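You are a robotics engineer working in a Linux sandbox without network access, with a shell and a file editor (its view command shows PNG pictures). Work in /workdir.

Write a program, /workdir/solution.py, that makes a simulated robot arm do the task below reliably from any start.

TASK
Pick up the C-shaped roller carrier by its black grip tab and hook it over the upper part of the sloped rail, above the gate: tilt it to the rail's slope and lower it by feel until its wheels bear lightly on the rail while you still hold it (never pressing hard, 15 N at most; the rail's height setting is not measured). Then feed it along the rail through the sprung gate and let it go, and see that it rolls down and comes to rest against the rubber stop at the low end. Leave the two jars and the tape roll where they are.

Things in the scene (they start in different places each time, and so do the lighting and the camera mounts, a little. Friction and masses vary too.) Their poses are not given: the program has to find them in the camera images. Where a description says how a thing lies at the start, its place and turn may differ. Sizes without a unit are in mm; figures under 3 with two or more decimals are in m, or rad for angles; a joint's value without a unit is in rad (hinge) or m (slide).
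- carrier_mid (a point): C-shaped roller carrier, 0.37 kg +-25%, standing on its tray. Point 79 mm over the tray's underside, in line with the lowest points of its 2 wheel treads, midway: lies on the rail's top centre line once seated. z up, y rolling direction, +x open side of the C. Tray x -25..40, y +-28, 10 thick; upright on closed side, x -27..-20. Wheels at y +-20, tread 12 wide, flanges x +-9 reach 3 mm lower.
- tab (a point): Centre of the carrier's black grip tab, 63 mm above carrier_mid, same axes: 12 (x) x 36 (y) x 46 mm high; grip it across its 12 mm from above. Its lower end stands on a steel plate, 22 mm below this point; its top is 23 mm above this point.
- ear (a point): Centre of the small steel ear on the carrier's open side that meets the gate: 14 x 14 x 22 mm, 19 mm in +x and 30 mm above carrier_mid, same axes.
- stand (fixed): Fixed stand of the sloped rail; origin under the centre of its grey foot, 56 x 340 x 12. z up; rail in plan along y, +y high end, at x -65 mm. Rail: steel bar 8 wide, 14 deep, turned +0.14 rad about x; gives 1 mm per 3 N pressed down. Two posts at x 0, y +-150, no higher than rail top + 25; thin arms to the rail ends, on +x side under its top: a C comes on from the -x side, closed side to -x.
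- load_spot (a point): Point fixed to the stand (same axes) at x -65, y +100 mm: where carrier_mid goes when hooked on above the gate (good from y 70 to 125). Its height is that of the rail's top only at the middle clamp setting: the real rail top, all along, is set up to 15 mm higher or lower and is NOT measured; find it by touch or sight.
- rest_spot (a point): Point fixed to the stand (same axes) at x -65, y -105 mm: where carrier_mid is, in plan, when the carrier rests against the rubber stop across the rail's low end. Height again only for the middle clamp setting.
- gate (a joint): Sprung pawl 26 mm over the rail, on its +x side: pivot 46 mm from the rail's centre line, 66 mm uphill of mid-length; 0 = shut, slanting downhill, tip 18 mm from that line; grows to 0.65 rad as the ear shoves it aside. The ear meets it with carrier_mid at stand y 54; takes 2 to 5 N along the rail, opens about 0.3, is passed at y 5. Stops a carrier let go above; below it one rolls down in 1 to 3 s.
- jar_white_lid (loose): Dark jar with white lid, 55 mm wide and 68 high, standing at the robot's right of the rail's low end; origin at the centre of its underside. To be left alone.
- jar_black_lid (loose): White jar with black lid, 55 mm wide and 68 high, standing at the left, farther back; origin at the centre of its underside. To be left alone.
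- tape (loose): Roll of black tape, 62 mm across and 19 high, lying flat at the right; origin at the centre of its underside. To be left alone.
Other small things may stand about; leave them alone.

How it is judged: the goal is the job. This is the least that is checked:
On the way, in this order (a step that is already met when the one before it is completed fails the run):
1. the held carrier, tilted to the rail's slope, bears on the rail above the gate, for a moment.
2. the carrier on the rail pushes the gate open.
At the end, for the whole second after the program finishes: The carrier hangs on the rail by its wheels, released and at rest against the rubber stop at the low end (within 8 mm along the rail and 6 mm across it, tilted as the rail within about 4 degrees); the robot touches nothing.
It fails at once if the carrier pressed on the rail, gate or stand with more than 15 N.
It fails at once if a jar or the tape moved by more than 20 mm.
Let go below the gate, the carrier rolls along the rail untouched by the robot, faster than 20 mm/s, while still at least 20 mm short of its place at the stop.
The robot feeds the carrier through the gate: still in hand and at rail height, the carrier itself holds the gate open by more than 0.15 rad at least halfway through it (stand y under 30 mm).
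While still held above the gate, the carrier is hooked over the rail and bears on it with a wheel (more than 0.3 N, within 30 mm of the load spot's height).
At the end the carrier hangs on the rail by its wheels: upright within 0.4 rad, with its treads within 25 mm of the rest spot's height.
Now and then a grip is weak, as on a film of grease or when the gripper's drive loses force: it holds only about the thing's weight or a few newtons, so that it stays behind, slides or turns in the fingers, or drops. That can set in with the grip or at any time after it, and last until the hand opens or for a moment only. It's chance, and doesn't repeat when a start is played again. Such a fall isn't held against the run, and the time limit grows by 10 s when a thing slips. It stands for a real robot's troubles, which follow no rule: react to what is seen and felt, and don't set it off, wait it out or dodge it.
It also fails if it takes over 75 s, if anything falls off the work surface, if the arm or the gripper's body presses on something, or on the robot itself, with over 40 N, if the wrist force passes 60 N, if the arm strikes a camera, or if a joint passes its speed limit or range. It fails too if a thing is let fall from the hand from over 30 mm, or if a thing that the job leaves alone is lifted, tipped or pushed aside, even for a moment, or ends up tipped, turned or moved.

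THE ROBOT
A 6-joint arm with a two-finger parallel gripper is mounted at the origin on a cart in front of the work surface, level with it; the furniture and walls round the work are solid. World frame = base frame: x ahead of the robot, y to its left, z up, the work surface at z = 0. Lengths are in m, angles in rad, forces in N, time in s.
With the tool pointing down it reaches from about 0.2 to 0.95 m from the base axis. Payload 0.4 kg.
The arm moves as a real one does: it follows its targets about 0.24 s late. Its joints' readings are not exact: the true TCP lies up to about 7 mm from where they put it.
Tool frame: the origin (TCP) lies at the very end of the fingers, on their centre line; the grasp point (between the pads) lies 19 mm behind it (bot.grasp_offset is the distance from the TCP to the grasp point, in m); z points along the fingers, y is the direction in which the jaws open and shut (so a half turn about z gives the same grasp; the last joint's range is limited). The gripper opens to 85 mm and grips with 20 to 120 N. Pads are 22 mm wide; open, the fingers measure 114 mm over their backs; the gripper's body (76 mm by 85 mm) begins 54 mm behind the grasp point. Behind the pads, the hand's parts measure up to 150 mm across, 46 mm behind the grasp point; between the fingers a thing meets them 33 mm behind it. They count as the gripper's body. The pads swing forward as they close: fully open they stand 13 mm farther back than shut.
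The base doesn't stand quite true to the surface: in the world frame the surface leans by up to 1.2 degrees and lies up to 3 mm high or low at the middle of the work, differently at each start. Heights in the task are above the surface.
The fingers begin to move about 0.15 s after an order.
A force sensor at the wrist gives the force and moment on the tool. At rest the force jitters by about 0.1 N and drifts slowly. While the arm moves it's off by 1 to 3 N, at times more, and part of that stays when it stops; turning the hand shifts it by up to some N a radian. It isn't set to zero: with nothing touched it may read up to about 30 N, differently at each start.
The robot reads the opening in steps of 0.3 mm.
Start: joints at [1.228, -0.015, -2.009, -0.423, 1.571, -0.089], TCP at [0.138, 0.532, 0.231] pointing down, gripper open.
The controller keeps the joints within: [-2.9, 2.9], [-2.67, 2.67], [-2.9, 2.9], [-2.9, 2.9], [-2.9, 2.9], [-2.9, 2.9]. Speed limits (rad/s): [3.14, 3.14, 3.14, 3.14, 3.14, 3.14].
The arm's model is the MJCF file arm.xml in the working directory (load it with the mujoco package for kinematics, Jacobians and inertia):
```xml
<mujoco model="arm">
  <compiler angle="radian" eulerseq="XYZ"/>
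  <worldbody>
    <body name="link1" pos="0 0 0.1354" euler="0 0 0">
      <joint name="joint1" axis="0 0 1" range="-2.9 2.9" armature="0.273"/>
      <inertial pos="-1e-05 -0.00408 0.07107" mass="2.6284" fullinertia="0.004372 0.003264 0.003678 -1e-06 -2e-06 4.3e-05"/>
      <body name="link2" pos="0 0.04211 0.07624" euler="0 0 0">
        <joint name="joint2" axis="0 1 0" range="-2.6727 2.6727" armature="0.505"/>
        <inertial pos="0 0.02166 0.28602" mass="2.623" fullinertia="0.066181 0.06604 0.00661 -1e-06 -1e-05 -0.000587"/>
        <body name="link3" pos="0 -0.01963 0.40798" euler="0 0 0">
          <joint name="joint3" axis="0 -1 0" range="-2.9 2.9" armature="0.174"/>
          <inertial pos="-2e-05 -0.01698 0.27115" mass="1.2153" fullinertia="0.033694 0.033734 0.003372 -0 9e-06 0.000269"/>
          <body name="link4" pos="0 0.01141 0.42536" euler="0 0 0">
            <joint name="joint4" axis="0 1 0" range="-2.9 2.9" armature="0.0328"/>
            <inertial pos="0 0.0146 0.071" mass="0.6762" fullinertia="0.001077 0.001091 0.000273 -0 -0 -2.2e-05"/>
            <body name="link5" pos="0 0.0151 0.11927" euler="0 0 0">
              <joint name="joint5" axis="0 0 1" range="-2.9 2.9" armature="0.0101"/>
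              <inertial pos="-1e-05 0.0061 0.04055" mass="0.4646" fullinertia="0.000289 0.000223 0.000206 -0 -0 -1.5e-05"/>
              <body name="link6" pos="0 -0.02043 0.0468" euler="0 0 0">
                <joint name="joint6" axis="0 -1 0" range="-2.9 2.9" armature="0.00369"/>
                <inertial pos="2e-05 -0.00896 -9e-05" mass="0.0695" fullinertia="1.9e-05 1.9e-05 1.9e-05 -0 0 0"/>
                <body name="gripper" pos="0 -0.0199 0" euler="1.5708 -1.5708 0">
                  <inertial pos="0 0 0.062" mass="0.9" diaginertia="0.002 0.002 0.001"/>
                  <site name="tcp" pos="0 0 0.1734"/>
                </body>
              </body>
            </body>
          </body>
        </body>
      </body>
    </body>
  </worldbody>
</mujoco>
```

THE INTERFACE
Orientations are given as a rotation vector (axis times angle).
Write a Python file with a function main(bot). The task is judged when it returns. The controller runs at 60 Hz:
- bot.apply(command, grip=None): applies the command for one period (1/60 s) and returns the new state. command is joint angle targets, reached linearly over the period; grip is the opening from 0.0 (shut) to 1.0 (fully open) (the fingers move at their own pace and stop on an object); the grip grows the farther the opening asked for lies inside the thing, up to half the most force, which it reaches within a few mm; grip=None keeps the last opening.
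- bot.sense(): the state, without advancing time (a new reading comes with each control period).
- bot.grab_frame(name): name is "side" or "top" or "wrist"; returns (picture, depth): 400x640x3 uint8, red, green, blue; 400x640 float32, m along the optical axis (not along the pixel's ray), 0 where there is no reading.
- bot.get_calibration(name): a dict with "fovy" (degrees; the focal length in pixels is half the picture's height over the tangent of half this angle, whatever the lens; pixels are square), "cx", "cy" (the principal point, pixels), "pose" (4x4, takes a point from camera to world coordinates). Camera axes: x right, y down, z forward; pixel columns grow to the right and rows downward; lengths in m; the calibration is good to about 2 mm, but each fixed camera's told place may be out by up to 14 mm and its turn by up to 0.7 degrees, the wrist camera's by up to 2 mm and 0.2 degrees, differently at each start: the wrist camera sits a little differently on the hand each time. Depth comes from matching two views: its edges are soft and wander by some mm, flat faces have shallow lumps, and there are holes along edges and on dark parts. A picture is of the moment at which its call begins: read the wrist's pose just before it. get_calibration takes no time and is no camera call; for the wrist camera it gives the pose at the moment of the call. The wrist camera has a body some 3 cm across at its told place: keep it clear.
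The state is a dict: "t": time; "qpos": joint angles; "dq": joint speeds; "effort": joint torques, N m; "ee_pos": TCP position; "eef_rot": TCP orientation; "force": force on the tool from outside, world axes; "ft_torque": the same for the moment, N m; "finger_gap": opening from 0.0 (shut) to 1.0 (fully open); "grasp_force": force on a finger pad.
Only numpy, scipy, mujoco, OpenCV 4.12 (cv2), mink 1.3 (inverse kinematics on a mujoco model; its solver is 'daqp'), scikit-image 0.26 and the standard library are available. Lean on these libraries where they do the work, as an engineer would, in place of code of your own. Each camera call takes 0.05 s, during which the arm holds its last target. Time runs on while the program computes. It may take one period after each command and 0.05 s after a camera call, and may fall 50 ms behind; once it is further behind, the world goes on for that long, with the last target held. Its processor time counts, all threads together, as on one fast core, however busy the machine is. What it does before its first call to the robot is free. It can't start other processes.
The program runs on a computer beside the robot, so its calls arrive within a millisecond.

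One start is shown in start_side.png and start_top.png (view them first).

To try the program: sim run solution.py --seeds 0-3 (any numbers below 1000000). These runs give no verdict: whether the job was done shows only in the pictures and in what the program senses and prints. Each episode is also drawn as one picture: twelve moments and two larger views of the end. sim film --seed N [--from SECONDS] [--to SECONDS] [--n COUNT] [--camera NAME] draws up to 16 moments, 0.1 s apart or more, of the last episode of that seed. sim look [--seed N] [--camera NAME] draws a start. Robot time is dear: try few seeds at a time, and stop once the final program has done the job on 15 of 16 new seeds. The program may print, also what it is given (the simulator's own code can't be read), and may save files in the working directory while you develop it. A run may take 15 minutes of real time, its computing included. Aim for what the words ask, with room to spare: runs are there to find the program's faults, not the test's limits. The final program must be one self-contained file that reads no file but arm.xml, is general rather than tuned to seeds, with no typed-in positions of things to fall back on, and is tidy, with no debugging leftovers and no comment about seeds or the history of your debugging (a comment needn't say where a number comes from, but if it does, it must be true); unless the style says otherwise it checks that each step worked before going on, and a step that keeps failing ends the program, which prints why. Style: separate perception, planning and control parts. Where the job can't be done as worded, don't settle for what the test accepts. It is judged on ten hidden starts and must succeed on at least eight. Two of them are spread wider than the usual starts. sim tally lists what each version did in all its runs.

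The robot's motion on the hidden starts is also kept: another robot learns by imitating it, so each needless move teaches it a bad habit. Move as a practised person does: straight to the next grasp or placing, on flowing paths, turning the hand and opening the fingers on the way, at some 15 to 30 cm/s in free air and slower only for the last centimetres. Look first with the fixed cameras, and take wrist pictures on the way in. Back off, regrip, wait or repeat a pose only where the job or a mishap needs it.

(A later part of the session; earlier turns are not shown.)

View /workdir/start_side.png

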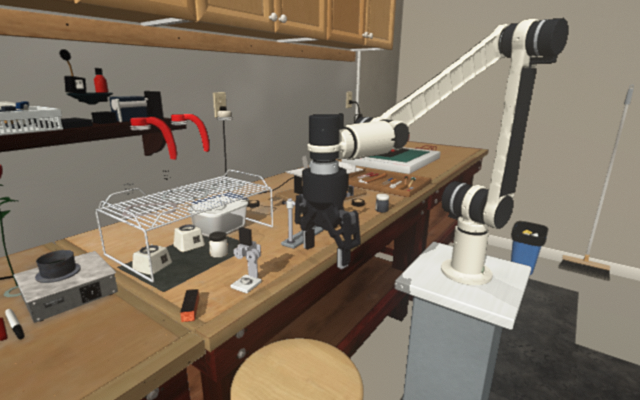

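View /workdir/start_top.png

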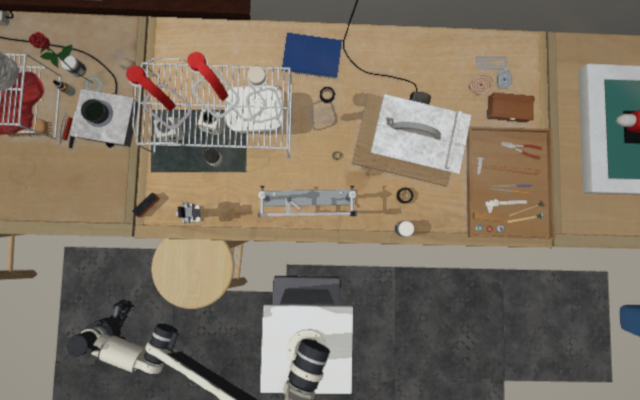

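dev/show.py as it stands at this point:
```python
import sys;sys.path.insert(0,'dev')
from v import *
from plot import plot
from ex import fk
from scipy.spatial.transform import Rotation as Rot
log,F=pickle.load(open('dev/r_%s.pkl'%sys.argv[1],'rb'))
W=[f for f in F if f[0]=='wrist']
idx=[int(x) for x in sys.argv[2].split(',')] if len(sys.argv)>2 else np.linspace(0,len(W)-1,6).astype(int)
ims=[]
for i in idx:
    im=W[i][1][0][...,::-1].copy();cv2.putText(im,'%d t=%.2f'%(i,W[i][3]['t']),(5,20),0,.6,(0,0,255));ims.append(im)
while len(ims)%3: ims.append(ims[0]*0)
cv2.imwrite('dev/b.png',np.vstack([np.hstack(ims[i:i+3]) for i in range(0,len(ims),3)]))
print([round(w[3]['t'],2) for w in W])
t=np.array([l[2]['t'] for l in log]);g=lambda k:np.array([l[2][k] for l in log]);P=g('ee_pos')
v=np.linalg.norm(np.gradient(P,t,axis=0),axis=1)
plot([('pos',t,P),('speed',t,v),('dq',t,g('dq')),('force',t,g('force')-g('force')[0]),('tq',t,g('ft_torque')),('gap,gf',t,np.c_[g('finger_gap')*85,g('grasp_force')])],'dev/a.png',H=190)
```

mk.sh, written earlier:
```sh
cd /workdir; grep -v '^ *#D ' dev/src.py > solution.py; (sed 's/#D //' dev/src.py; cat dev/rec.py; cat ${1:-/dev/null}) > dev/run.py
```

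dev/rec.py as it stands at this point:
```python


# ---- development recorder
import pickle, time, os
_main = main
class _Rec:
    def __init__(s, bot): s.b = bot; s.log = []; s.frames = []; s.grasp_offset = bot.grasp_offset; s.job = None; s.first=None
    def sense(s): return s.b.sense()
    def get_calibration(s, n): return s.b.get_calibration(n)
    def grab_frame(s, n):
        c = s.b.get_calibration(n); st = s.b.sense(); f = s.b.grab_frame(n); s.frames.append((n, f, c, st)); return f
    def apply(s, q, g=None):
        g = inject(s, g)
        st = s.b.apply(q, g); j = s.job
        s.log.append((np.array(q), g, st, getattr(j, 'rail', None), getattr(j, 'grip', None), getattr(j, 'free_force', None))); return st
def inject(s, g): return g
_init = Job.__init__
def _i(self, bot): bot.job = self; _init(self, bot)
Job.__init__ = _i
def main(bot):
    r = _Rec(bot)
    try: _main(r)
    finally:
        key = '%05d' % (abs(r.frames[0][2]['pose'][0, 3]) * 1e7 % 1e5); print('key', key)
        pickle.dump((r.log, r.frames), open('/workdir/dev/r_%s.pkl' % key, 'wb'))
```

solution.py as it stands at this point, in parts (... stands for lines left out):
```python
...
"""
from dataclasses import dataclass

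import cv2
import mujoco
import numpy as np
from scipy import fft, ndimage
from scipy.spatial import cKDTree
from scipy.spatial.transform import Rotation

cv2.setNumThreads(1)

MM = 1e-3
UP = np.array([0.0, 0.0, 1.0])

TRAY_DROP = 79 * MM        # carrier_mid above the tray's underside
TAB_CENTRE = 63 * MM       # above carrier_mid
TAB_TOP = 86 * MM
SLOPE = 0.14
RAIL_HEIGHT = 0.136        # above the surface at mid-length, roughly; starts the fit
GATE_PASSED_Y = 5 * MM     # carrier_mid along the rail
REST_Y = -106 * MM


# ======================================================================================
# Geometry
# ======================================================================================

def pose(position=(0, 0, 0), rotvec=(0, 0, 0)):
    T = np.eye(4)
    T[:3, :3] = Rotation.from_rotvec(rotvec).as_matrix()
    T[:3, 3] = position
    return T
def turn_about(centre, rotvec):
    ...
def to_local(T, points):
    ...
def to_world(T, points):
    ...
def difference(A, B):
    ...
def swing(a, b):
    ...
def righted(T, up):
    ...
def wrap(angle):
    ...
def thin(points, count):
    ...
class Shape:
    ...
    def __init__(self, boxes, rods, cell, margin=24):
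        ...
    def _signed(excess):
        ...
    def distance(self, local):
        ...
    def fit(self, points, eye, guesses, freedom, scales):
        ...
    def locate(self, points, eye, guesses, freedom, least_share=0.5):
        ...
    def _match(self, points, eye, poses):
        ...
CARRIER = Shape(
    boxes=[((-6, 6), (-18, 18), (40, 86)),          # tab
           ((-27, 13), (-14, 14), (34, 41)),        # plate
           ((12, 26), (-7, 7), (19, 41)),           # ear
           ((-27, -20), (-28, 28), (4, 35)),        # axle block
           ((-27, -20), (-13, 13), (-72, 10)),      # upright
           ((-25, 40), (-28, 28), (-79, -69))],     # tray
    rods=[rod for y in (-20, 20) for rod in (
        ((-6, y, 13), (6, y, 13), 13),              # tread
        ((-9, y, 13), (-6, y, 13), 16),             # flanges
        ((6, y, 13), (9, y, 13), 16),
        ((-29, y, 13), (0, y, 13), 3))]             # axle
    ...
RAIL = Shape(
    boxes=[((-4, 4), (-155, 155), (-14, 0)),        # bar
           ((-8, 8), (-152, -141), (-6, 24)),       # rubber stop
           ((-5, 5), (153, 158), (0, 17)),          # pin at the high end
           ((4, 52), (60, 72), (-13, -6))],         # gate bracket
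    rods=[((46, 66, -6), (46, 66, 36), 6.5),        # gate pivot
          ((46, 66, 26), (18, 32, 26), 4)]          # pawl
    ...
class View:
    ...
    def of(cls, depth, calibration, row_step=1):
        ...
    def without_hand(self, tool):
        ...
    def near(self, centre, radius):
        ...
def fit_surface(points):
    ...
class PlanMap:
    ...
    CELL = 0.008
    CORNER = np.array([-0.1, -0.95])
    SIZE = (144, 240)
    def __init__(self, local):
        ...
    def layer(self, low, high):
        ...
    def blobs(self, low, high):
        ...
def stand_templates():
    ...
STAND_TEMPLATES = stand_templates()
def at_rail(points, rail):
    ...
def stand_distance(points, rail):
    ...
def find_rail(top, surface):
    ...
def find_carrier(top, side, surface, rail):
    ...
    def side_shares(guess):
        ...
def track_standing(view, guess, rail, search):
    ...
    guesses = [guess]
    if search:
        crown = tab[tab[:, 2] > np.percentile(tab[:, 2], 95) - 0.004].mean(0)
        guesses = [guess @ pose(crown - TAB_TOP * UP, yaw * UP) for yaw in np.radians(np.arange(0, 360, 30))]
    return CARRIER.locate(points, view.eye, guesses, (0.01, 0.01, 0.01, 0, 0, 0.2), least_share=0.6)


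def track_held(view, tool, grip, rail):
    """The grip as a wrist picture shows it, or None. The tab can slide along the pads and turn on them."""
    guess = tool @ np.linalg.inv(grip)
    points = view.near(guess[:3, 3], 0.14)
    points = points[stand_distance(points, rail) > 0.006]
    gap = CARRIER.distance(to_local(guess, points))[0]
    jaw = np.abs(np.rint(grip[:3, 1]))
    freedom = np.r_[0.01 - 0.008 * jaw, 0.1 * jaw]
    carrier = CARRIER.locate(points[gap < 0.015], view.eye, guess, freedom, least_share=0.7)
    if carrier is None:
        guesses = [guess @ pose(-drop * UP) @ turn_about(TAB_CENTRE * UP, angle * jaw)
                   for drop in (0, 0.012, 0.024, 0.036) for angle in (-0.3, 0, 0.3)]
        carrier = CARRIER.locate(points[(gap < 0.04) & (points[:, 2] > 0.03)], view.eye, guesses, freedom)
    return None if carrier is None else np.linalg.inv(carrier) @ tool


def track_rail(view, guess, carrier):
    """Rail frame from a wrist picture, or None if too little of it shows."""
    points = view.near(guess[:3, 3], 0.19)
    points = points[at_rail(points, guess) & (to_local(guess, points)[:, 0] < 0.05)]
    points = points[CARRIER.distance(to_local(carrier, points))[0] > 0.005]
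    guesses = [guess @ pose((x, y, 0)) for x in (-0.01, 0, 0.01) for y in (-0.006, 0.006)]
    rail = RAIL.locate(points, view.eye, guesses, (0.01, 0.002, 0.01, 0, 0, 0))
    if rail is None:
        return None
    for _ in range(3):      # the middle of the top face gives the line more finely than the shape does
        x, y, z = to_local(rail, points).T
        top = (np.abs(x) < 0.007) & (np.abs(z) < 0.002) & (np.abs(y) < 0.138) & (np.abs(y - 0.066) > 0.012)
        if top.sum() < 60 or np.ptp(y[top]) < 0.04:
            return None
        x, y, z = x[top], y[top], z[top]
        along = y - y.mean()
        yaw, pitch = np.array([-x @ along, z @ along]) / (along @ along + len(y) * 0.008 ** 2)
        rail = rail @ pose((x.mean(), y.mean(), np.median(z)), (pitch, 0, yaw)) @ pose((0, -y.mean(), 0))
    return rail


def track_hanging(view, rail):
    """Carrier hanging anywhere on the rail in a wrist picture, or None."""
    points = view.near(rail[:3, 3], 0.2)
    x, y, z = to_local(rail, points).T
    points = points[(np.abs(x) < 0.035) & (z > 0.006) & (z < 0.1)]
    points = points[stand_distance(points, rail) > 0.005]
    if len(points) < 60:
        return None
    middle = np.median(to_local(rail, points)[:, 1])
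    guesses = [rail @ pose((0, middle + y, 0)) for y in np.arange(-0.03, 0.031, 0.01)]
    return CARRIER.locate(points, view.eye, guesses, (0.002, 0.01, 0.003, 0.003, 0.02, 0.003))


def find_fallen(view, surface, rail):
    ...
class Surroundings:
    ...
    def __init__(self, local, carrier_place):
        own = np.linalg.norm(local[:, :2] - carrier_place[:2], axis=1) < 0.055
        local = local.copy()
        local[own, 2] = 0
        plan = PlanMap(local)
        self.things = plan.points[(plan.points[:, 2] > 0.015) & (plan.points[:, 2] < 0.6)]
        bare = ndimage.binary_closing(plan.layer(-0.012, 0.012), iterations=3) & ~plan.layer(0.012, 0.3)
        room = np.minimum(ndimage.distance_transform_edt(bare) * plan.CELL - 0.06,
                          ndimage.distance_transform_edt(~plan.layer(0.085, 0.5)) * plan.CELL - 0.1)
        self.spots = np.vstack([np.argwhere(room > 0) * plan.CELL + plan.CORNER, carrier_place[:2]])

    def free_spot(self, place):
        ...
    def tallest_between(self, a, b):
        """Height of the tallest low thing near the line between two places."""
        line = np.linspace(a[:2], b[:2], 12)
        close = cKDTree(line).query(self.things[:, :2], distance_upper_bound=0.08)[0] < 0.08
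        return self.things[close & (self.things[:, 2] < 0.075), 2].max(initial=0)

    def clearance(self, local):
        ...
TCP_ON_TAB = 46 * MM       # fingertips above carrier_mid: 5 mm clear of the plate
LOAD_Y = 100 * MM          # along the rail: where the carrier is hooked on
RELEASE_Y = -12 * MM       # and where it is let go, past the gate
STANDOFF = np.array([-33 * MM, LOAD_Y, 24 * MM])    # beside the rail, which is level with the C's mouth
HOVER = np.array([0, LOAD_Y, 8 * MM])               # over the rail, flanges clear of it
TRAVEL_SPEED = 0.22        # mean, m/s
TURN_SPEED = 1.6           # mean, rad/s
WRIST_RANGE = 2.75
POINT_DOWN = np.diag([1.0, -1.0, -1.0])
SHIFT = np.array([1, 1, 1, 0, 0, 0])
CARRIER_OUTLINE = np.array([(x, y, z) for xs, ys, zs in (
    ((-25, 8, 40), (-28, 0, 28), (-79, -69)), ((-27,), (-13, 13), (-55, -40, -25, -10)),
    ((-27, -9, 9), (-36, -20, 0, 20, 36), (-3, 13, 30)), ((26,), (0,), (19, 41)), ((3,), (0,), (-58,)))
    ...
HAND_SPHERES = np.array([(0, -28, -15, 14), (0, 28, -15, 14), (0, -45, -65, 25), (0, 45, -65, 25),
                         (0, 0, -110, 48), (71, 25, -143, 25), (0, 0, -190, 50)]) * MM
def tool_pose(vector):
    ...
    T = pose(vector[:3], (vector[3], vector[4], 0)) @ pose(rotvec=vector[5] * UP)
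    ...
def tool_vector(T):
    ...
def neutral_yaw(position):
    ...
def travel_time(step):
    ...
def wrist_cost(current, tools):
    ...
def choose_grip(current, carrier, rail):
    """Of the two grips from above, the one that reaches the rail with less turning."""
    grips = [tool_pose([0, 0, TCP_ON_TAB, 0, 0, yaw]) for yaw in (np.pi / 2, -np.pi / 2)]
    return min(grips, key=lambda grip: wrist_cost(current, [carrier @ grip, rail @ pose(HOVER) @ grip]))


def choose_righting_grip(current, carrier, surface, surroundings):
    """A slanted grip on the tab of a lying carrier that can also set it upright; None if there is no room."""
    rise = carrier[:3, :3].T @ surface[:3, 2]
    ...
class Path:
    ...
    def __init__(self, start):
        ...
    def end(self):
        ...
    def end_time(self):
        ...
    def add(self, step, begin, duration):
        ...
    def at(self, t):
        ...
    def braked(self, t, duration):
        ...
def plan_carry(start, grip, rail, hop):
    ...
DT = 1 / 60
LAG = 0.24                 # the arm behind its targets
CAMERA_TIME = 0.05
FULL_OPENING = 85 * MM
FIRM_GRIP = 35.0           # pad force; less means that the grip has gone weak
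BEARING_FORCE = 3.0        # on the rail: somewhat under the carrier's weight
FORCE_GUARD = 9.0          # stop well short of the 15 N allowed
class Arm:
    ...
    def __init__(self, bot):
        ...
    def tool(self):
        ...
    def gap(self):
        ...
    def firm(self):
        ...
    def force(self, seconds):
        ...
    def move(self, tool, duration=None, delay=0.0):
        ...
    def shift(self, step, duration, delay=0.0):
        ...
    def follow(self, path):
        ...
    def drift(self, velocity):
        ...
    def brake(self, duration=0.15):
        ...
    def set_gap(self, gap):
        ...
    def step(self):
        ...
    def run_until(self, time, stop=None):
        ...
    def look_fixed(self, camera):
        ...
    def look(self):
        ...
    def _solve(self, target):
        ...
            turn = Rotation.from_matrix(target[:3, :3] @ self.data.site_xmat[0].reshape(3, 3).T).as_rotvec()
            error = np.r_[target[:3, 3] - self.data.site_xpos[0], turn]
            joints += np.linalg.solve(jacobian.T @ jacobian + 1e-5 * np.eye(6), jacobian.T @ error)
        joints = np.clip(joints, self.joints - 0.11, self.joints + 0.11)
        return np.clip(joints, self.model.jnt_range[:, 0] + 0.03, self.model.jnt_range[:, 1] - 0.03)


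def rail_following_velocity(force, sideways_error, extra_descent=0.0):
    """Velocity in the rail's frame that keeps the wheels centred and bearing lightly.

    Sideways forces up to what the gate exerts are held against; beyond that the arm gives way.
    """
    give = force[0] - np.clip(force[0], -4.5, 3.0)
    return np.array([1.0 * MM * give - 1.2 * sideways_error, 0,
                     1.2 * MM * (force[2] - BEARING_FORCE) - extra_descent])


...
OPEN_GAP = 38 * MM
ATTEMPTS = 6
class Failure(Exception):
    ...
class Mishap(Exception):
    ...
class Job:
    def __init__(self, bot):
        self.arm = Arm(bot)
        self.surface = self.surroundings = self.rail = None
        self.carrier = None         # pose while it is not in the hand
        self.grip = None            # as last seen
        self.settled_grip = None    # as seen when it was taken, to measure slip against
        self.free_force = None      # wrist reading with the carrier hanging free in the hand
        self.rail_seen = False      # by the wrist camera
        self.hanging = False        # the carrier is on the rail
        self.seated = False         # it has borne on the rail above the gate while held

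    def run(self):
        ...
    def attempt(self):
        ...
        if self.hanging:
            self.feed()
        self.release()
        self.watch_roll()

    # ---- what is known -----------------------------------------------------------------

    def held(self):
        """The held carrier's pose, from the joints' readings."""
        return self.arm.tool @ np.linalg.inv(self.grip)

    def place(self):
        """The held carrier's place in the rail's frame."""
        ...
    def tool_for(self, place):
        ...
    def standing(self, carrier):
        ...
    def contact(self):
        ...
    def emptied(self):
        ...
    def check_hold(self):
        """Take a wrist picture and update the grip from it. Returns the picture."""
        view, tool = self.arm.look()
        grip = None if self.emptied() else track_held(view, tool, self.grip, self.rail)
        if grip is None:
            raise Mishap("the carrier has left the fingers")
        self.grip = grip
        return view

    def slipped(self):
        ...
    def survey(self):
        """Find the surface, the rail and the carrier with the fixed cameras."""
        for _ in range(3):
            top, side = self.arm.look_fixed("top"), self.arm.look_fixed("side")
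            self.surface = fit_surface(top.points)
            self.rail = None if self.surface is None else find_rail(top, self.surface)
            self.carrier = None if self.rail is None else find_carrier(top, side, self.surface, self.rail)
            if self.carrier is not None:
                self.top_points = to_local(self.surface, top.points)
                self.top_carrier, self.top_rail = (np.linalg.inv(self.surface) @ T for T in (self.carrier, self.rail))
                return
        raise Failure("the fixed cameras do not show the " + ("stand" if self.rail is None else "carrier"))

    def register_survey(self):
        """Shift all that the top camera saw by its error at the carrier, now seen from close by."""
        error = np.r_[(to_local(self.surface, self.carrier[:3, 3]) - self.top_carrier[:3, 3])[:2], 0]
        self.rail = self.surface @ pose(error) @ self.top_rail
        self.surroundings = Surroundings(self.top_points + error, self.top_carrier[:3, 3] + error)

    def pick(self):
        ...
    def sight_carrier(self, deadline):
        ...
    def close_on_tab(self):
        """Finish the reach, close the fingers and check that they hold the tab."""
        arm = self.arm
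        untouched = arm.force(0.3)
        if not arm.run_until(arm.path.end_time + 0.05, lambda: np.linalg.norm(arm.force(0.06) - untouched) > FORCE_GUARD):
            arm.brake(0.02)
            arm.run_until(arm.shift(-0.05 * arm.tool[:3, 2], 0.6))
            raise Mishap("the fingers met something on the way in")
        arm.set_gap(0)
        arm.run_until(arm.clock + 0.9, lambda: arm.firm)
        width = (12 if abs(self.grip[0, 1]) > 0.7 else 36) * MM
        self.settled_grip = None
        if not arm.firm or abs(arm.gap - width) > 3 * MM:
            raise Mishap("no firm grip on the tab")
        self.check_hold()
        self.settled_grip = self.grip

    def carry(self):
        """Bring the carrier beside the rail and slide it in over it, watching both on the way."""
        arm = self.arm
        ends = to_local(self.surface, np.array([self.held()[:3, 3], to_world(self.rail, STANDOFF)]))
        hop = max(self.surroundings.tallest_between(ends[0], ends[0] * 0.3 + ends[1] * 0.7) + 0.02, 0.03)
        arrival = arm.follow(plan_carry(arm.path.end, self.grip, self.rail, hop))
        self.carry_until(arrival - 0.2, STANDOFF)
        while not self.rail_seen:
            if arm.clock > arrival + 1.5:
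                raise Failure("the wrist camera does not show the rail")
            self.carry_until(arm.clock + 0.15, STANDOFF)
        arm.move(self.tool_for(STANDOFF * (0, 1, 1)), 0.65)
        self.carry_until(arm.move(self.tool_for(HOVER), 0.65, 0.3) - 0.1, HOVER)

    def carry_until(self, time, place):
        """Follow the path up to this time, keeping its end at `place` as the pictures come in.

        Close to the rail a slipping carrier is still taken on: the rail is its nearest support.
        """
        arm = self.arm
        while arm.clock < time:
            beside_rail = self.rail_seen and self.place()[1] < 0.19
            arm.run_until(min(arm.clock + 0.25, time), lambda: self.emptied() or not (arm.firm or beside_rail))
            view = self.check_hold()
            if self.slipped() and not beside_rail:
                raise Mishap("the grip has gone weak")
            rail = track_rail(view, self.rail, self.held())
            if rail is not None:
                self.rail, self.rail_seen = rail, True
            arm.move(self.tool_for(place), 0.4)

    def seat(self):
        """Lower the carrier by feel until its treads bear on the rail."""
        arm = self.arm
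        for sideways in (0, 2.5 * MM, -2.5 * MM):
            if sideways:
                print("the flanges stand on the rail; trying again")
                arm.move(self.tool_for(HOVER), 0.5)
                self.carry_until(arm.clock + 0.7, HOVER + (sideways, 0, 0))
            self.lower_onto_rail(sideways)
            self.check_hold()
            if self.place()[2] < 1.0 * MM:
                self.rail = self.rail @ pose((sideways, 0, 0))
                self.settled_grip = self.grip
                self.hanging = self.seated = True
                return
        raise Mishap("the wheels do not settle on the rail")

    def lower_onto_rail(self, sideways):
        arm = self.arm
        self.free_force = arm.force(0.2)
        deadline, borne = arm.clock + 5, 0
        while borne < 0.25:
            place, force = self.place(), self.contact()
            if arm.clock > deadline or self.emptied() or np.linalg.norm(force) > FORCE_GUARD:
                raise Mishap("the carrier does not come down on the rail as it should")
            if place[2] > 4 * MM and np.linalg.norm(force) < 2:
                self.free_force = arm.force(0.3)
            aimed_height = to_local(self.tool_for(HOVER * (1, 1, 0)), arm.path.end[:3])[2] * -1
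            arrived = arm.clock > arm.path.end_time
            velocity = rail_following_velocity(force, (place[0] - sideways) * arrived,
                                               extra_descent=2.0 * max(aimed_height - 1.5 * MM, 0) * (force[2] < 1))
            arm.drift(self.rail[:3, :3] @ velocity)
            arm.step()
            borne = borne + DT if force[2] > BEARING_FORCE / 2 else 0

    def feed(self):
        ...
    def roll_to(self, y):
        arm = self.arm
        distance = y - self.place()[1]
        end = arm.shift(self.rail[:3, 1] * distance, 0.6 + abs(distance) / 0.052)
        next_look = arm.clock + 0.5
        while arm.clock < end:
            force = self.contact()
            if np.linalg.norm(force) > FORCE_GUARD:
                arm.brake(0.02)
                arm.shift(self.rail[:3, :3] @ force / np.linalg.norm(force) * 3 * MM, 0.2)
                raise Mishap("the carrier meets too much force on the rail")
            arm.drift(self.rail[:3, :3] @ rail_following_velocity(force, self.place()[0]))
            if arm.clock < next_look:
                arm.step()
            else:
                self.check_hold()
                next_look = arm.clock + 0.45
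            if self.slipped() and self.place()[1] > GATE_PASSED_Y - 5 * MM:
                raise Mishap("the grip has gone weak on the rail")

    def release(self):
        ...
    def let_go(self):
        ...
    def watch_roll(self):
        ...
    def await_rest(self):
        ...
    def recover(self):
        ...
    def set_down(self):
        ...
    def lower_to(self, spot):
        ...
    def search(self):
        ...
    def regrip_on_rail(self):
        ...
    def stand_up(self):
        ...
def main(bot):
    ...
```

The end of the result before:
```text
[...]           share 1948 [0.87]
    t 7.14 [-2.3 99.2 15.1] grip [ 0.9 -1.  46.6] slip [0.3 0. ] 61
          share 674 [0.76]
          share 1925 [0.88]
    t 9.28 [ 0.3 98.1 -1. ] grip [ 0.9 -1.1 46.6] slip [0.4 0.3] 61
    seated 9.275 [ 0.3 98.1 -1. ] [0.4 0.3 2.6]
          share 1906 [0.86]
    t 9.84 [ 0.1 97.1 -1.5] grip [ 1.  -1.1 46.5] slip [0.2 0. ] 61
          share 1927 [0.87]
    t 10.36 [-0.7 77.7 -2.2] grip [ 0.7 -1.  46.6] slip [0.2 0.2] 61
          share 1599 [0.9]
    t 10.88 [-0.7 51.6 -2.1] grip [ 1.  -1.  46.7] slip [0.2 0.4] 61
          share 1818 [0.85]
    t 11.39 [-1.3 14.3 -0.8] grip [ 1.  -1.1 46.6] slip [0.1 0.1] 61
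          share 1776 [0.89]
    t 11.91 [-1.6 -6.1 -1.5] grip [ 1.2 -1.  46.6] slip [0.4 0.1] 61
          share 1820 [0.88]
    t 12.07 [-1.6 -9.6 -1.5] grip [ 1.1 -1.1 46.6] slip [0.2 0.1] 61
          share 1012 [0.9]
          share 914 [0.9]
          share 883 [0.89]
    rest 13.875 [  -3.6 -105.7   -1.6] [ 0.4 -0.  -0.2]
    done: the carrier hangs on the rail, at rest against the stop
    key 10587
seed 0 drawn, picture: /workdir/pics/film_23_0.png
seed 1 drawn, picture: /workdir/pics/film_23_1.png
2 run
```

```bash
cd /workdir; python dev/show.py 10587 9,10,11,12,13,14,15,22,23
```

View /workdir/dev/b.png

View /workdir/dev/a.png

```text
[1.62, 1.86, 2.24, 3.62, 3.96, 4.29, 4.62, 4.96, 5.29, 5.62, 5.96, 6.21, 6.54, 6.88, 7.14, 9.28, 9.84, 10.36, 10.88, 11.39, 11.91, 12.07, 13.24, 13.56, 13.88]
```

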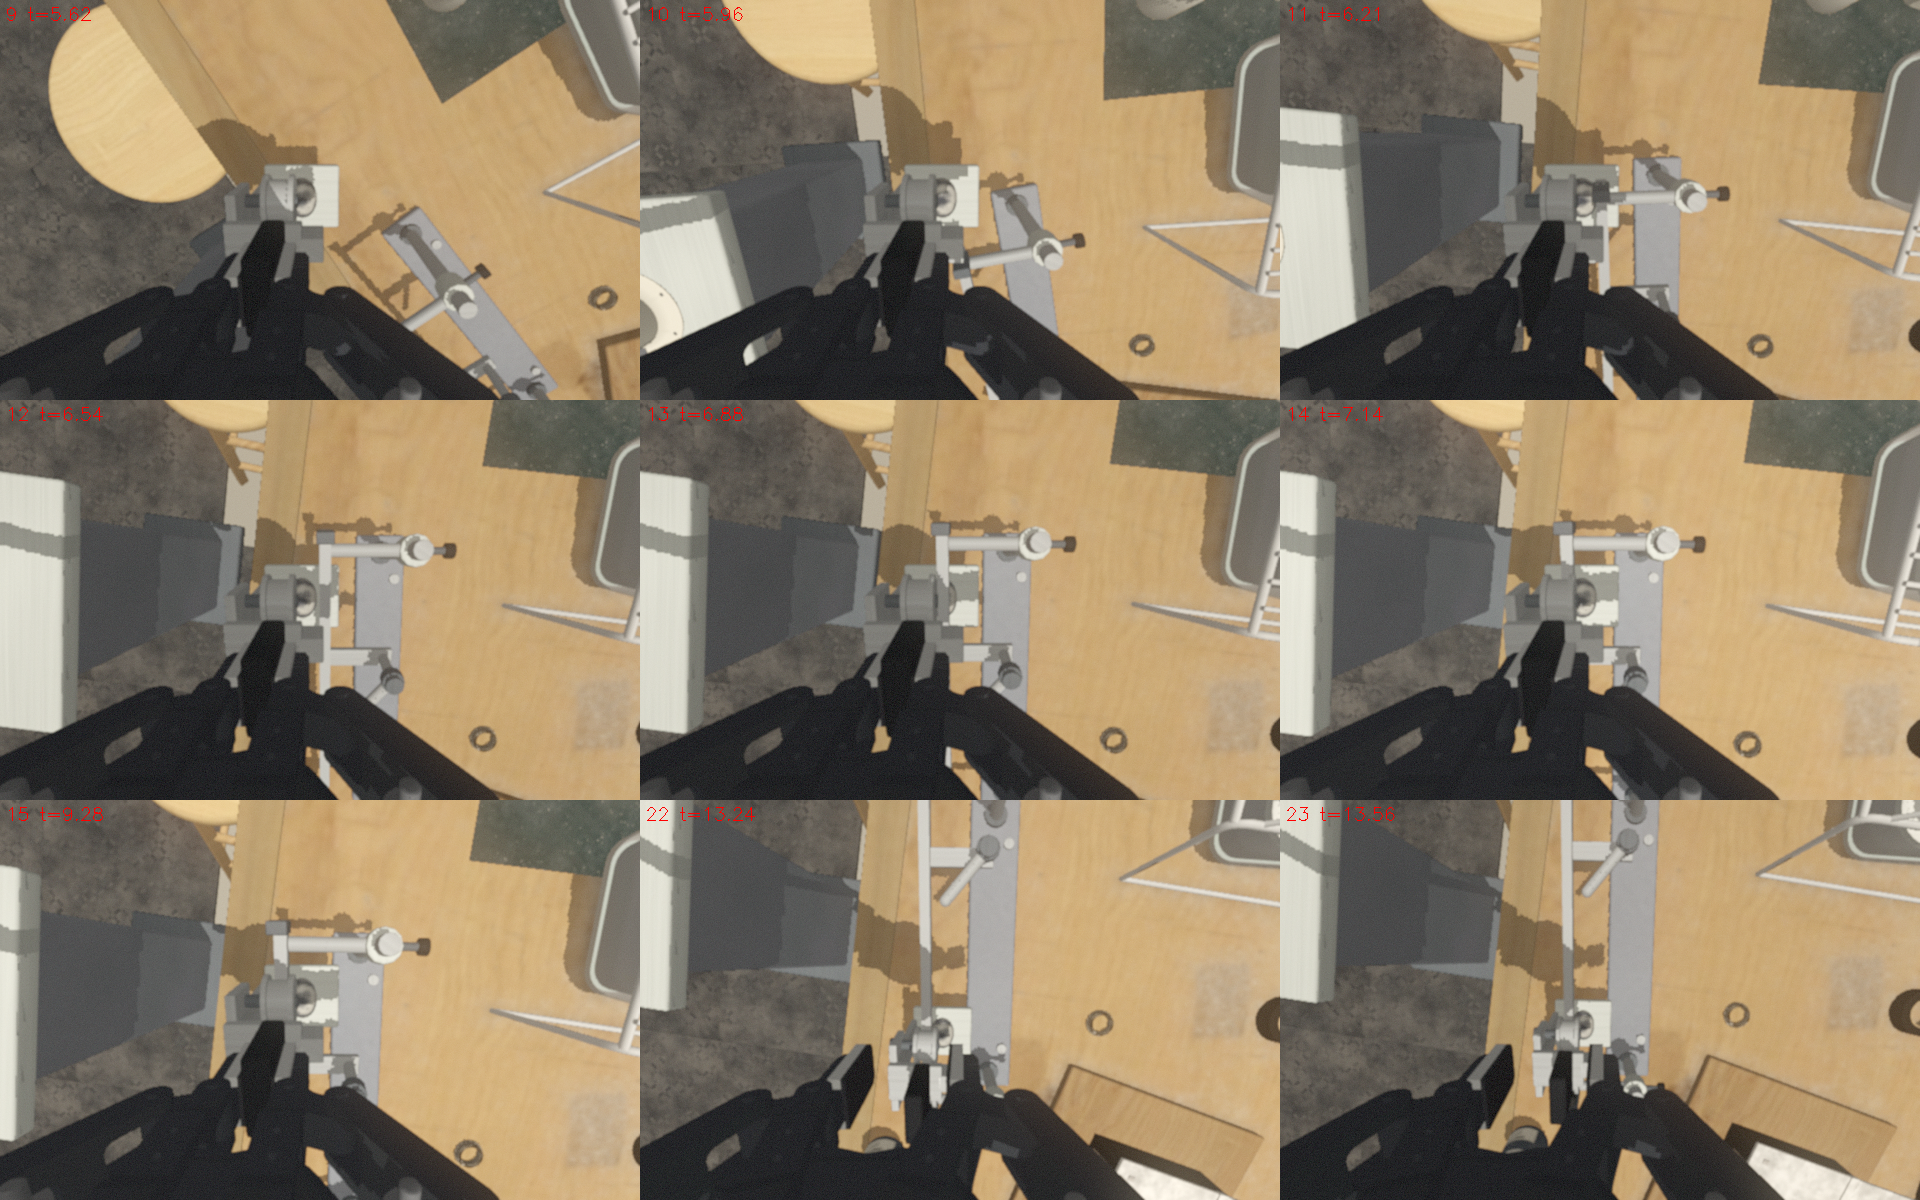

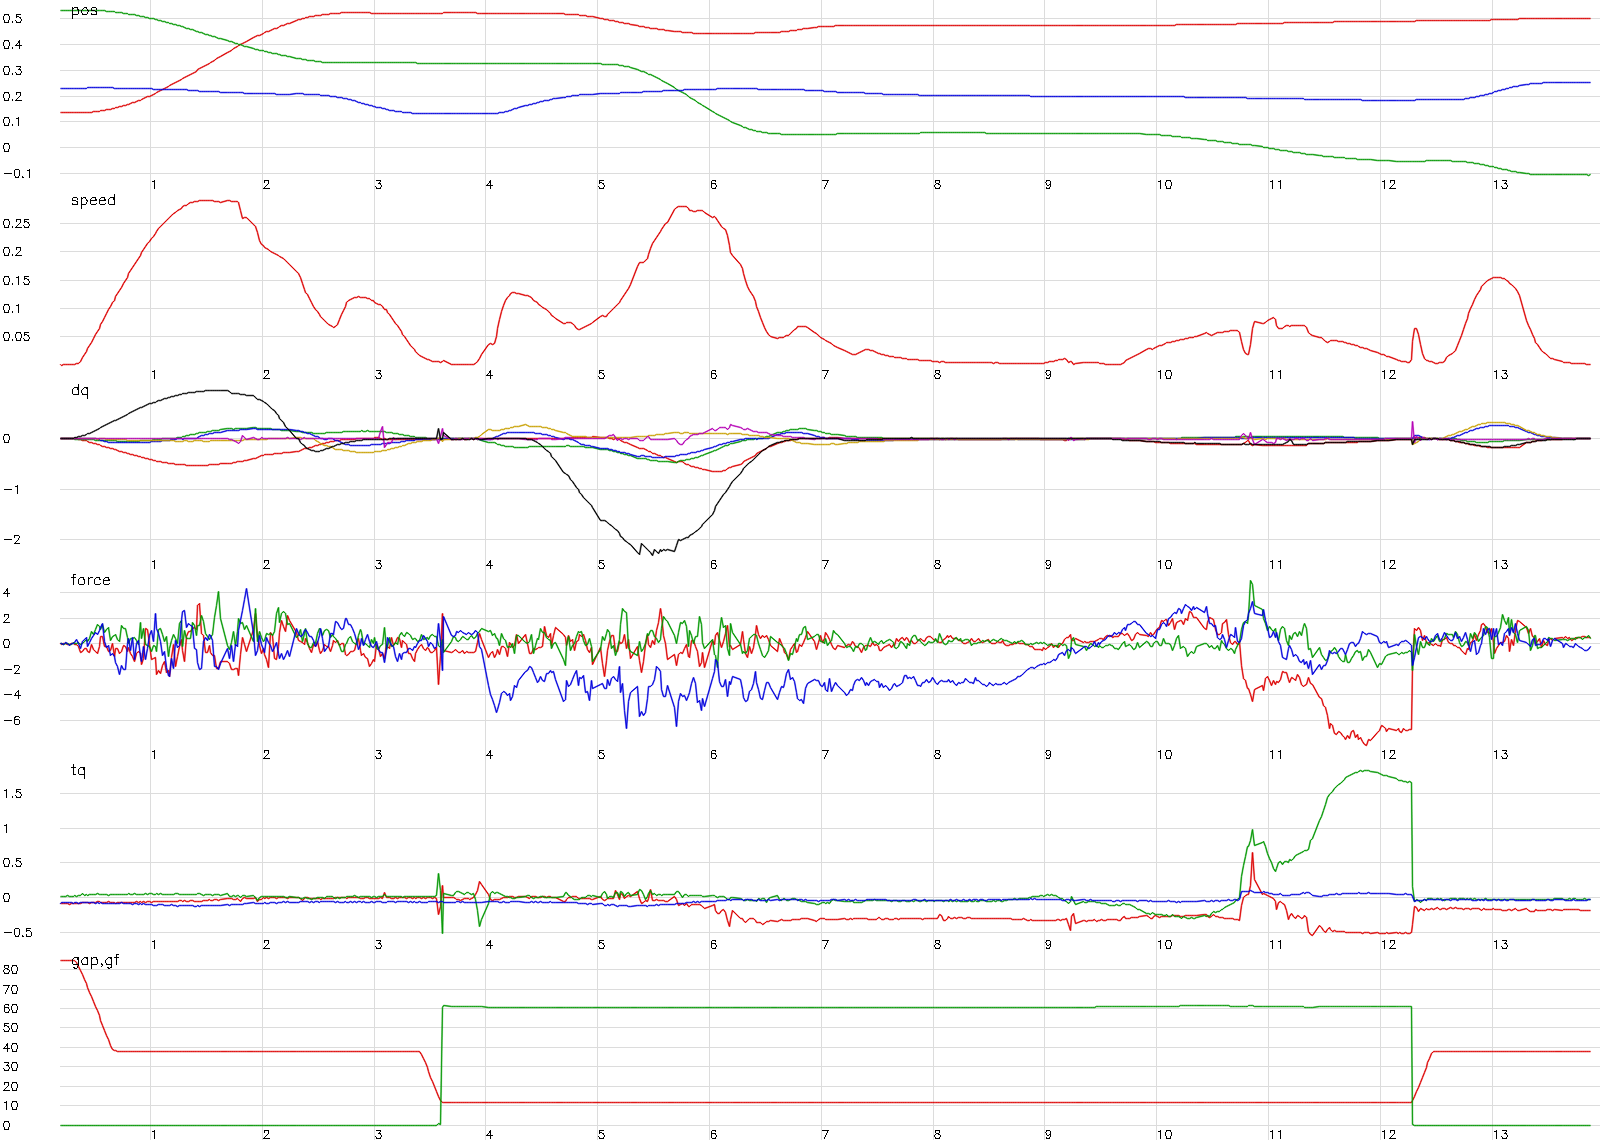

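```bash
cd /workdir; python - <<'E'
s=open('dev/src.py').read()
def rep(a,b,n=1):
    global s
    assert s.count(a)>=1,a
    s=s.replace(a,b)
a=s.index("def track_rail");b=s.index("def track_hanging")
s=s[:a]+'''class RailTracker:
    """Refines the rail's frame from wrist pictures, pooling the stretches that each one shows."""
    SLICE = 4 * MM

    def __init__(self, guess):
        self.frame = guess
        self.seen = False
        self.marks, self.weights = np.empty((0, 3)), np.empty(0)
        self.last_carrier = None

    def update(self, view, carrier, loaded=False):
        """Take in a picture. A `loaded` rail is pressed down a little, so its height is then left as it is."""
        points = view.near(self.frame[:3, 3], 0.19)
        points = points[at_rail(points, self.frame) & (to_local(self.frame, points)[:, 0] < 0.05)]
        points = points[CARRIER.distance(to_local(carrier, points))[0] > 0.005]
        guesses = [self.frame @ pose((x, y, 0)) for x in (-0.01, 0, 0.01) for y in (-0.006, 0.006)]
        rough = self.frame if loaded else RAIL.locate(points, view.eye, guesses, (0.01, 0.002, 0.01, 0, 0, 0))
        marks = [] if rough is None else self._centre_marks(points, rough)
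        if len(marks) < 3:
            return
        if self.last_carrier is not None:   # the camera's mounting error turns with the hand
            self.weights *= 0.8 * np.exp(-difference(self.last_carrier, carrier)[1] / 0.1)
        self.last_carrier = carrier
        self.marks = np.vstack([self.marks, marks])
        self.weights = np.r_[self.weights, np.ones(len(marks))]
        self.seen = self.weights.sum() > 8
        #D old = self.frame
        self.frame = self._aligned(rough, loaded)
        #D print("   rail", len(marks), (to_local(rough, marks)[[0,-1],1]*1e3).round(), (to_local(old@pose((0,.1,0)), to_world(self.frame,(0,.1,0)))*1e3).round(1), np.degrees(Rotation.from_matrix(old[:3,:3].T@self.frame[:3,:3]).as_rotvec()).round(2))

    def _centre_marks(self, points, rail):
        """Points on the top centre line, from the slices in which the rail shows its full width."""
        local = to_local(rail, points)
        x, y, z = local.T
        x, y, z = local[(np.abs(x) < 0.009) & (np.abs(z + 0.0005) < 0.002) & (np.abs(y) < 0.144)
                        & (np.abs(y - 0.066) > 0.01)].T
        slices, marks = np.rint(y / self.SLICE), []
        for index in np.unique(slices):
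            inside = slices == index
            left, right = x[inside].min(), x[inside].max()
            if 5.8 * MM < right - left < 9.5 * MM and inside.sum() > 5:
                marks.append(((left + right) / 2, y[inside].mean(), np.median(z[inside])))
        return to_world(rail, np.reshape(marks, (-1, 3)))

    def _aligned(self, rail, loaded):
        for _ in range(3):
            local = to_local(rail, self.marks)
            weights = self.weights / (1 + (local[:, 0] / (1.5 * MM)) ** 2)
            centre = np.average(local, 0, weights)
            x, y, z = (local - centre).T
            yaw, pitch = np.array([-x, z]) @ (weights * y) / (weights @ y ** 2 + 0.05 ** 2)
            if loaded:
                centre[2] = pitch = 0
            rail = rail @ pose(centre, (pitch, 0, yaw)) @ pose((0, -centre[1], 0))
        return rail


'''+s[b:]
# held: ignore the surface, average out noise
rep("def track_held(view, tool, grip, rail):","def track_held(view, tool, grip, surface, rail):")
rep("    points = points[stand_distance(points, rail) > 0.006]\n","    points = points[(stand_distance(points, rail) > 0.006) & (to_local(surface, points)[:, 2] > 0.005)]\n")
rep("points[(gap < 0.04) & (points[:, 2] > 0.03)]","points[gap < 0.04]")
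rep('''    return None if carrier is None else np.linalg.inv(carrier) @ tool
''','''    if carrier is None:
        return None
    distance, angle = difference(guess, carrier)
    if distance < 1.5 * MM and angle < 0.025:       # within the noise: average it out
        change = np.linalg.inv(guess) @ carrier
        carrier = guess @ pose(change[:3, 3] / 3, Rotation.from_matrix(change[:3, :3]).as_rotvec() / 3)
    return np.linalg.inv(carrier) @ tool
''')
rep("track_held(view, tool, self.grip, self.rail)","track_held(view, tool, self.grip, self.surface, self.rail)")
# surroundings
rep('''        own = np.linalg.norm(local[:, :2] - carrier_place[:2], axis=1) < 0.055
        local = local.copy()
        local[own, 2] = 0
''','''        self.low_things = [blob for blob in PlanMap(local).blobs(0.015, 0.3)
                           if len(blob) > 25 and 0.02 < blob[:, 2].max() < 0.08]
        local = local.copy()
        local[np.linalg.norm(local[:, :2] - carrier_place[:2], axis=1) < 0.06, 2] = 0
''')
rep('''        line = np.linspace(a[:2], b[:2], 12)
        close = cKDTree(line).query(self.things[:, :2], distance_upper_bound=0.08)[0] < 0.08
        return self.things[close & (self.things[:, 2] < 0.075), 2].max(initial=0)
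''','''        line = np.linspace(a[:2], b[:2], 12)
        return max((blob[:, 2].max() for blob in self.low_things if cdist(line, blob[:, :2]).min() < 0.08), default=0)
''')
rep("from scipy.spatial import cKDTree","from scipy.spatial.distance import cdist")
rep("ends[0], ends[0] * 0.3 + ends[1] * 0.7","*ends")
rep('''    """Of the two grips from above, the one that reaches the rail with less turning."""
    grips = [tool_pose([0, 0, TCP_ON_TAB, 0, 0, yaw]) for yaw in (np.pi / 2, -np.pi / 2)]
    return min(grips, key=lambda grip: wrist_cost(current, [carrier @ grip, rail @ pose(HOVER) @ grip]))
''','''    """Of the two grips from above, the one that reaches the rail with less turning.

    In a close call the one wins that has the camera downhill, where it sees more of the rail.
    """
    def cost(grip):
        return wrist_cost(current, [carrier @ grip, rail @ pose(HOVER) @ grip]) + 0.5 * grip[1, 0]
    return min((tool_pose([0, 0, TCP_ON_TAB, 0, 0, yaw]) for yaw in (np.pi / 2, -np.pi / 2)), key=cost)
''')
a=s.index("def rail_following_velocity");b=s.index("# ======================================================================================\n# The job")
s=s[:a]+'''class RailFollower:
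    """Keeps the held carrier's wheels centred on the rail and bearing on it lightly."""

    def __init__(self, sideways=0.0):
        self.sideways = sideways    # where across the rail the carrier is aimed

    def velocity(self, place, force):
        """Correction in the rail's frame. It gives way to a flange's push, but not to the gate's."""
        in_gate = GATE_PASSED_Y - 3 * MM < place[1] < GATE_MET_Y + 6 * MM
        give = 1.0 * MM * (force[0] - np.clip(force[0], -4.5 if in_gate else -1.5, 1.5))
        self.sideways += give * DT
        return np.array([give + 1.2 * (self.sideways - place[0]), 0, 1.2 * MM * (force[2] - BEARING_FORCE)])


'''+s[b:]
rep("GATE_PASSED_Y = 5 * MM     # carrier_mid along the rail\n","GATE_MET_Y = 54 * MM       # carrier_mid along the rail\nGATE_PASSED_Y = 5 * MM\n")
rep('''            aimed_height = to_local(self.tool_for(HOVER * (1, 1, 0)), arm.path.end[:3])[2] * -1
            arrived = arm.clock > arm.path.end_time
            velocity = rail_following_velocity(force, (place[0] - sideways) * arrived,
                                               extra_descent=2.0 * max(aimed_height - 1.5 * MM, 0) * (force[2] < 1))
''','''            aimed = to_local(self.rail, (tool_pose(arm.path.end) @ np.linalg.inv(self.grip))[:3, 3])
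            velocity = follower.velocity(place if arm.clock > arm.path.end_time + LAG else aimed, force)
            if force[2] < 1:    # faster while the pictures say that the rail is still some way down
                velocity[2] -= 2.5 * max(aimed[2] - 1 * MM, 0)
''')
rep("        deadline, borne = arm.clock + 5, 0\n","        follower, deadline, borne = RailFollower(sideways), arm.clock + 5, 0\n")
rep("            arm.drift(self.rail[:3, :3] @ rail_following_velocity(force, self.place()[0]))\n","            arm.drift(self.rail[:3, :3] @ follower.velocity(self.place(), force))\n")
rep("        next_look = arm.clock + 0.5\n","        follower, next_look = RailFollower(self.place()[0]), arm.clock + 0.5\n")
rep('''            else:
                self.check_hold()
                next_look''','''            else:
                self.tracker.update(self.check_hold(), self.held(), loaded=True)
                next_look''')
rep("                self.rail = self.rail @ pose((sideways, 0, 0))\n","")
rep('''            rail = track_rail(view, self.rail, self.held())
            if rail is not None:
                self.rail, self.rail_seen = rail, True
''','''            self.tracker.update(view, self.held())
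''')
rep("        self.rail_seen = False      # by the wrist camera\n","")
rep("self.rail_seen","self.tracker.seen")
rep("self.surface = self.surroundings = self.rail = None","self.surface = self.surroundings = self.tracker = None")
rep('''    def held(self):''','''    @property
    def rail(self):
        return self.tracker.frame

    def held(self):''')
rep('''            self.rail = None if self.surface is None else find_rail(top, self.surface)
            self.carrier = None if self.rail is None else find_carrier(top, side, self.surface, self.rail)
            if self.carrier is not None:
''','''            rail = None if self.surface is None else find_rail(top, self.surface)
            self.carrier = None if rail is None else find_carrier(top, side, self.surface, rail)
            if self.carrier is not None:
                self.tracker = RailTracker(rail)
''')
rep('''"stand" if self.rail is None''','''"stand" if rail is None''')
rep("self.rail = self.surface @ pose(error) @ self.top_rail","self.tracker = RailTracker(self.surface @ pose(error) @ self.top_rail)")
open('dev/src.py','w').write(s)
E
sed -i "s/getattr(j, 'rail', None)/(j.rail if j.tracker else None)/" dev/rec.py
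sh dev/mk.sh; cat > dev/t3.py <<'E'
import sys,time;sys.path.insert(0,'dev')
from run import *
for key in sys.argv[1:]:
    log,F=pickle.load(open('dev/r_%s.pkl'%key,'rb'));T=np.array([l[2]['t'] for l in log]);tr=None
    for n,f,c,s in F:
        i=T.searchsorted(s['t']);
        if n!='wrist' or s['grasp_force']<30: continue
        rail,grip=log[i][3:5];tool=pose(s['ee_pos'],s['eef_rot'])
        if tr is None: tr=RailTracker(rail)
        t0=time.process_time();v=View.of(f[1],c,3).without_hand(tool);car=tool@np.linalg.inv(grip);p=to_local(tr.frame,car[:3,3]);tr.update(v,car,loaded=abs(p[0])<.004 and p[2]<.001 and p[1]<.12);print(s['t'],(p*1e3).round(1),round(time.process_time()-t0,3))
    n,f,c,s=F[-1];v=View.of(f[1],c,3).without_hand(pose(s['ee_pos'],s['eef_rot']));print('rest',to_local(tr.frame,track_hanging(v,tr.frame)[:3,3])*1e3)
E
python dev/t3.py 10587 79277 | grep -v share
```

```text
3.625 [  84.6  339.  -101.2] 0.012
3.9583 [  85.3  339.1 -102.1] 0.008
4.2917 [ 84.1 341.8 -79. ] 0.008
4.625 [ 83.1 347.  -43.1] 0.015
4.9583 [ 69.4 350.5 -26.8] 0.011
   rail 5 [ 92. 128.] [-2.2  0.6  1.9] [ 0.    0.   -0.52]
5.2917 [ 38.5 342.1 -19.6] 0.016
5.625 [  5.7 285.4  -6.8] 0.014
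5.9583 [-19.3 200.2  11.6] 0.015
6.2083 [-27.7 142.9  21.2] 0.011
6.5417 [-30.4 104.2  25.6] 0.016
   rail 6 [ 96. 133.] [-2.2 -1.9  1.3] [-0.24 -0.    0.01]
6.875 [-14.3  98.2  23.7] 0.016
7.1417 [-2.1 99.1 15.3] 0.015
9.275 [ 0.6 98.2 -1. ] 0.008
9.8417 [ 0.5 97.2 -1.6] 0.008
10.3583 [-0.5 77.6 -2.1] 0.012
   rail 4 [ 92. 143.] [-0.1  0.  -0. ] [ 0.   -0.   -0.46]
10.875 [ 0.5 51.4 -1.8] 0.009
   rail 17 [ 53. 140.] [-0.3 -0.  -0. ] [-0.    0.    0.22]
11.3917 [ 0.9 14.5 -0.7] 0.009
   rail 15 [ 36. 123.] [-0.1  0.  -0. ] [-0.    0.   -0.17]
11.9083 [ 1.1 -5.9 -1.3] 0.013
   rail 12 [ 33. 116.] [ 0. -0.  0.] [0.   0.   0.06]
12.075 [ 1.3 -9.5 -1.2] 0.009
rest [   0.5195591  -105.73656251   -1.17595573]
3.3917 [ -70.9  546.5 -138.1] 0.008
3.725 [ -69.2  546.6 -139.1] 0.004
4.0583 [ -70.4  548.2 -116.6] 0.008
4.3917 [-68.2 554.3 -80. ] 0.008
4.725 [-69.2 554.5 -67.1] 0.008
5.0583 [-67.6 530.8 -56.8] 0.008
5.3917 [-62.3 469.4 -42.6] 0.008
5.725 [-54.6 382.8 -24.4] 0.015
6.0583 [-45.2 287.1  -4.9] 0.014
   rail 15 [ 52. 143.] [-2.6  9.6  9.4] [-0.03  0.    0.65]
6.3917 [-36.8 195.3  12.1] 0.016
   rail 28 [-16. 123.] [-0.2 -0.   0.4] [-0.05 -0.   -0.27]
6.725 [-30.8 123.3  14.9] 0.017
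   rail 28 [-35. 104.] [-0.1 -0.9  0.1] [-0.14 -0.    0.03]
7.0583 [-30.3 102.   23.1] 0.017
   rail 17 [-35.  48.] [ 0.1 -0.7  0. ] [ 0.04 -0.   -0.03]
7.3917 [-13.  101.8  21.9] 0.016
   rail 18 [-32.  56.] [0.1 0.1 0. ] [ 0.04 -0.    0.01]
7.6583 [ -2.7 101.7  14.7] 0.017
   rail 17 [-28.  48.] [ 0. -0. -0.] [-0.   -0.    0.03]
9.7083 [  0.3 100.7  -0.8] 0.014
   rail 14 [-32.  44.] [-0. -0. -0.] [-0. -0.  0.]
10.275 [ 0.2 97.1 -1.3] 0.01
   rail 14 [-51.  24.] [ 0.1 -0.  -0. ] [ 0.   -0.   -0.06]
10.7917 [-0.4 78.3 -1.3] 0.014
   rail 16 [-76.  12.] [ 0. -0.  0.] [-0.   -0.   -0.03]
11.3083 [-1.4 53.1 -0.7] 0.01
   rail 10 [-115.  -44.] [ 0.1 -0.   0. ] [-0.   -0.   -0.09]
11.825 [-0.2 15.6 -0.7] 0.013
   rail 16 [-135.  -56.] [ 0.1 -0.  -0. ] [-0.   0.  -0.1]
12.3417 [ 0.5 -5.5 -0.9] 0.009
   rail 15 [-136.  -60.] [ 0. -0.  0.] [-0.    0.   -0.02]
12.5417 [ 0.5 -9.3 -0.9] 0.009
rest [   0.34606183 -105.1677158    -0.40916098]
```

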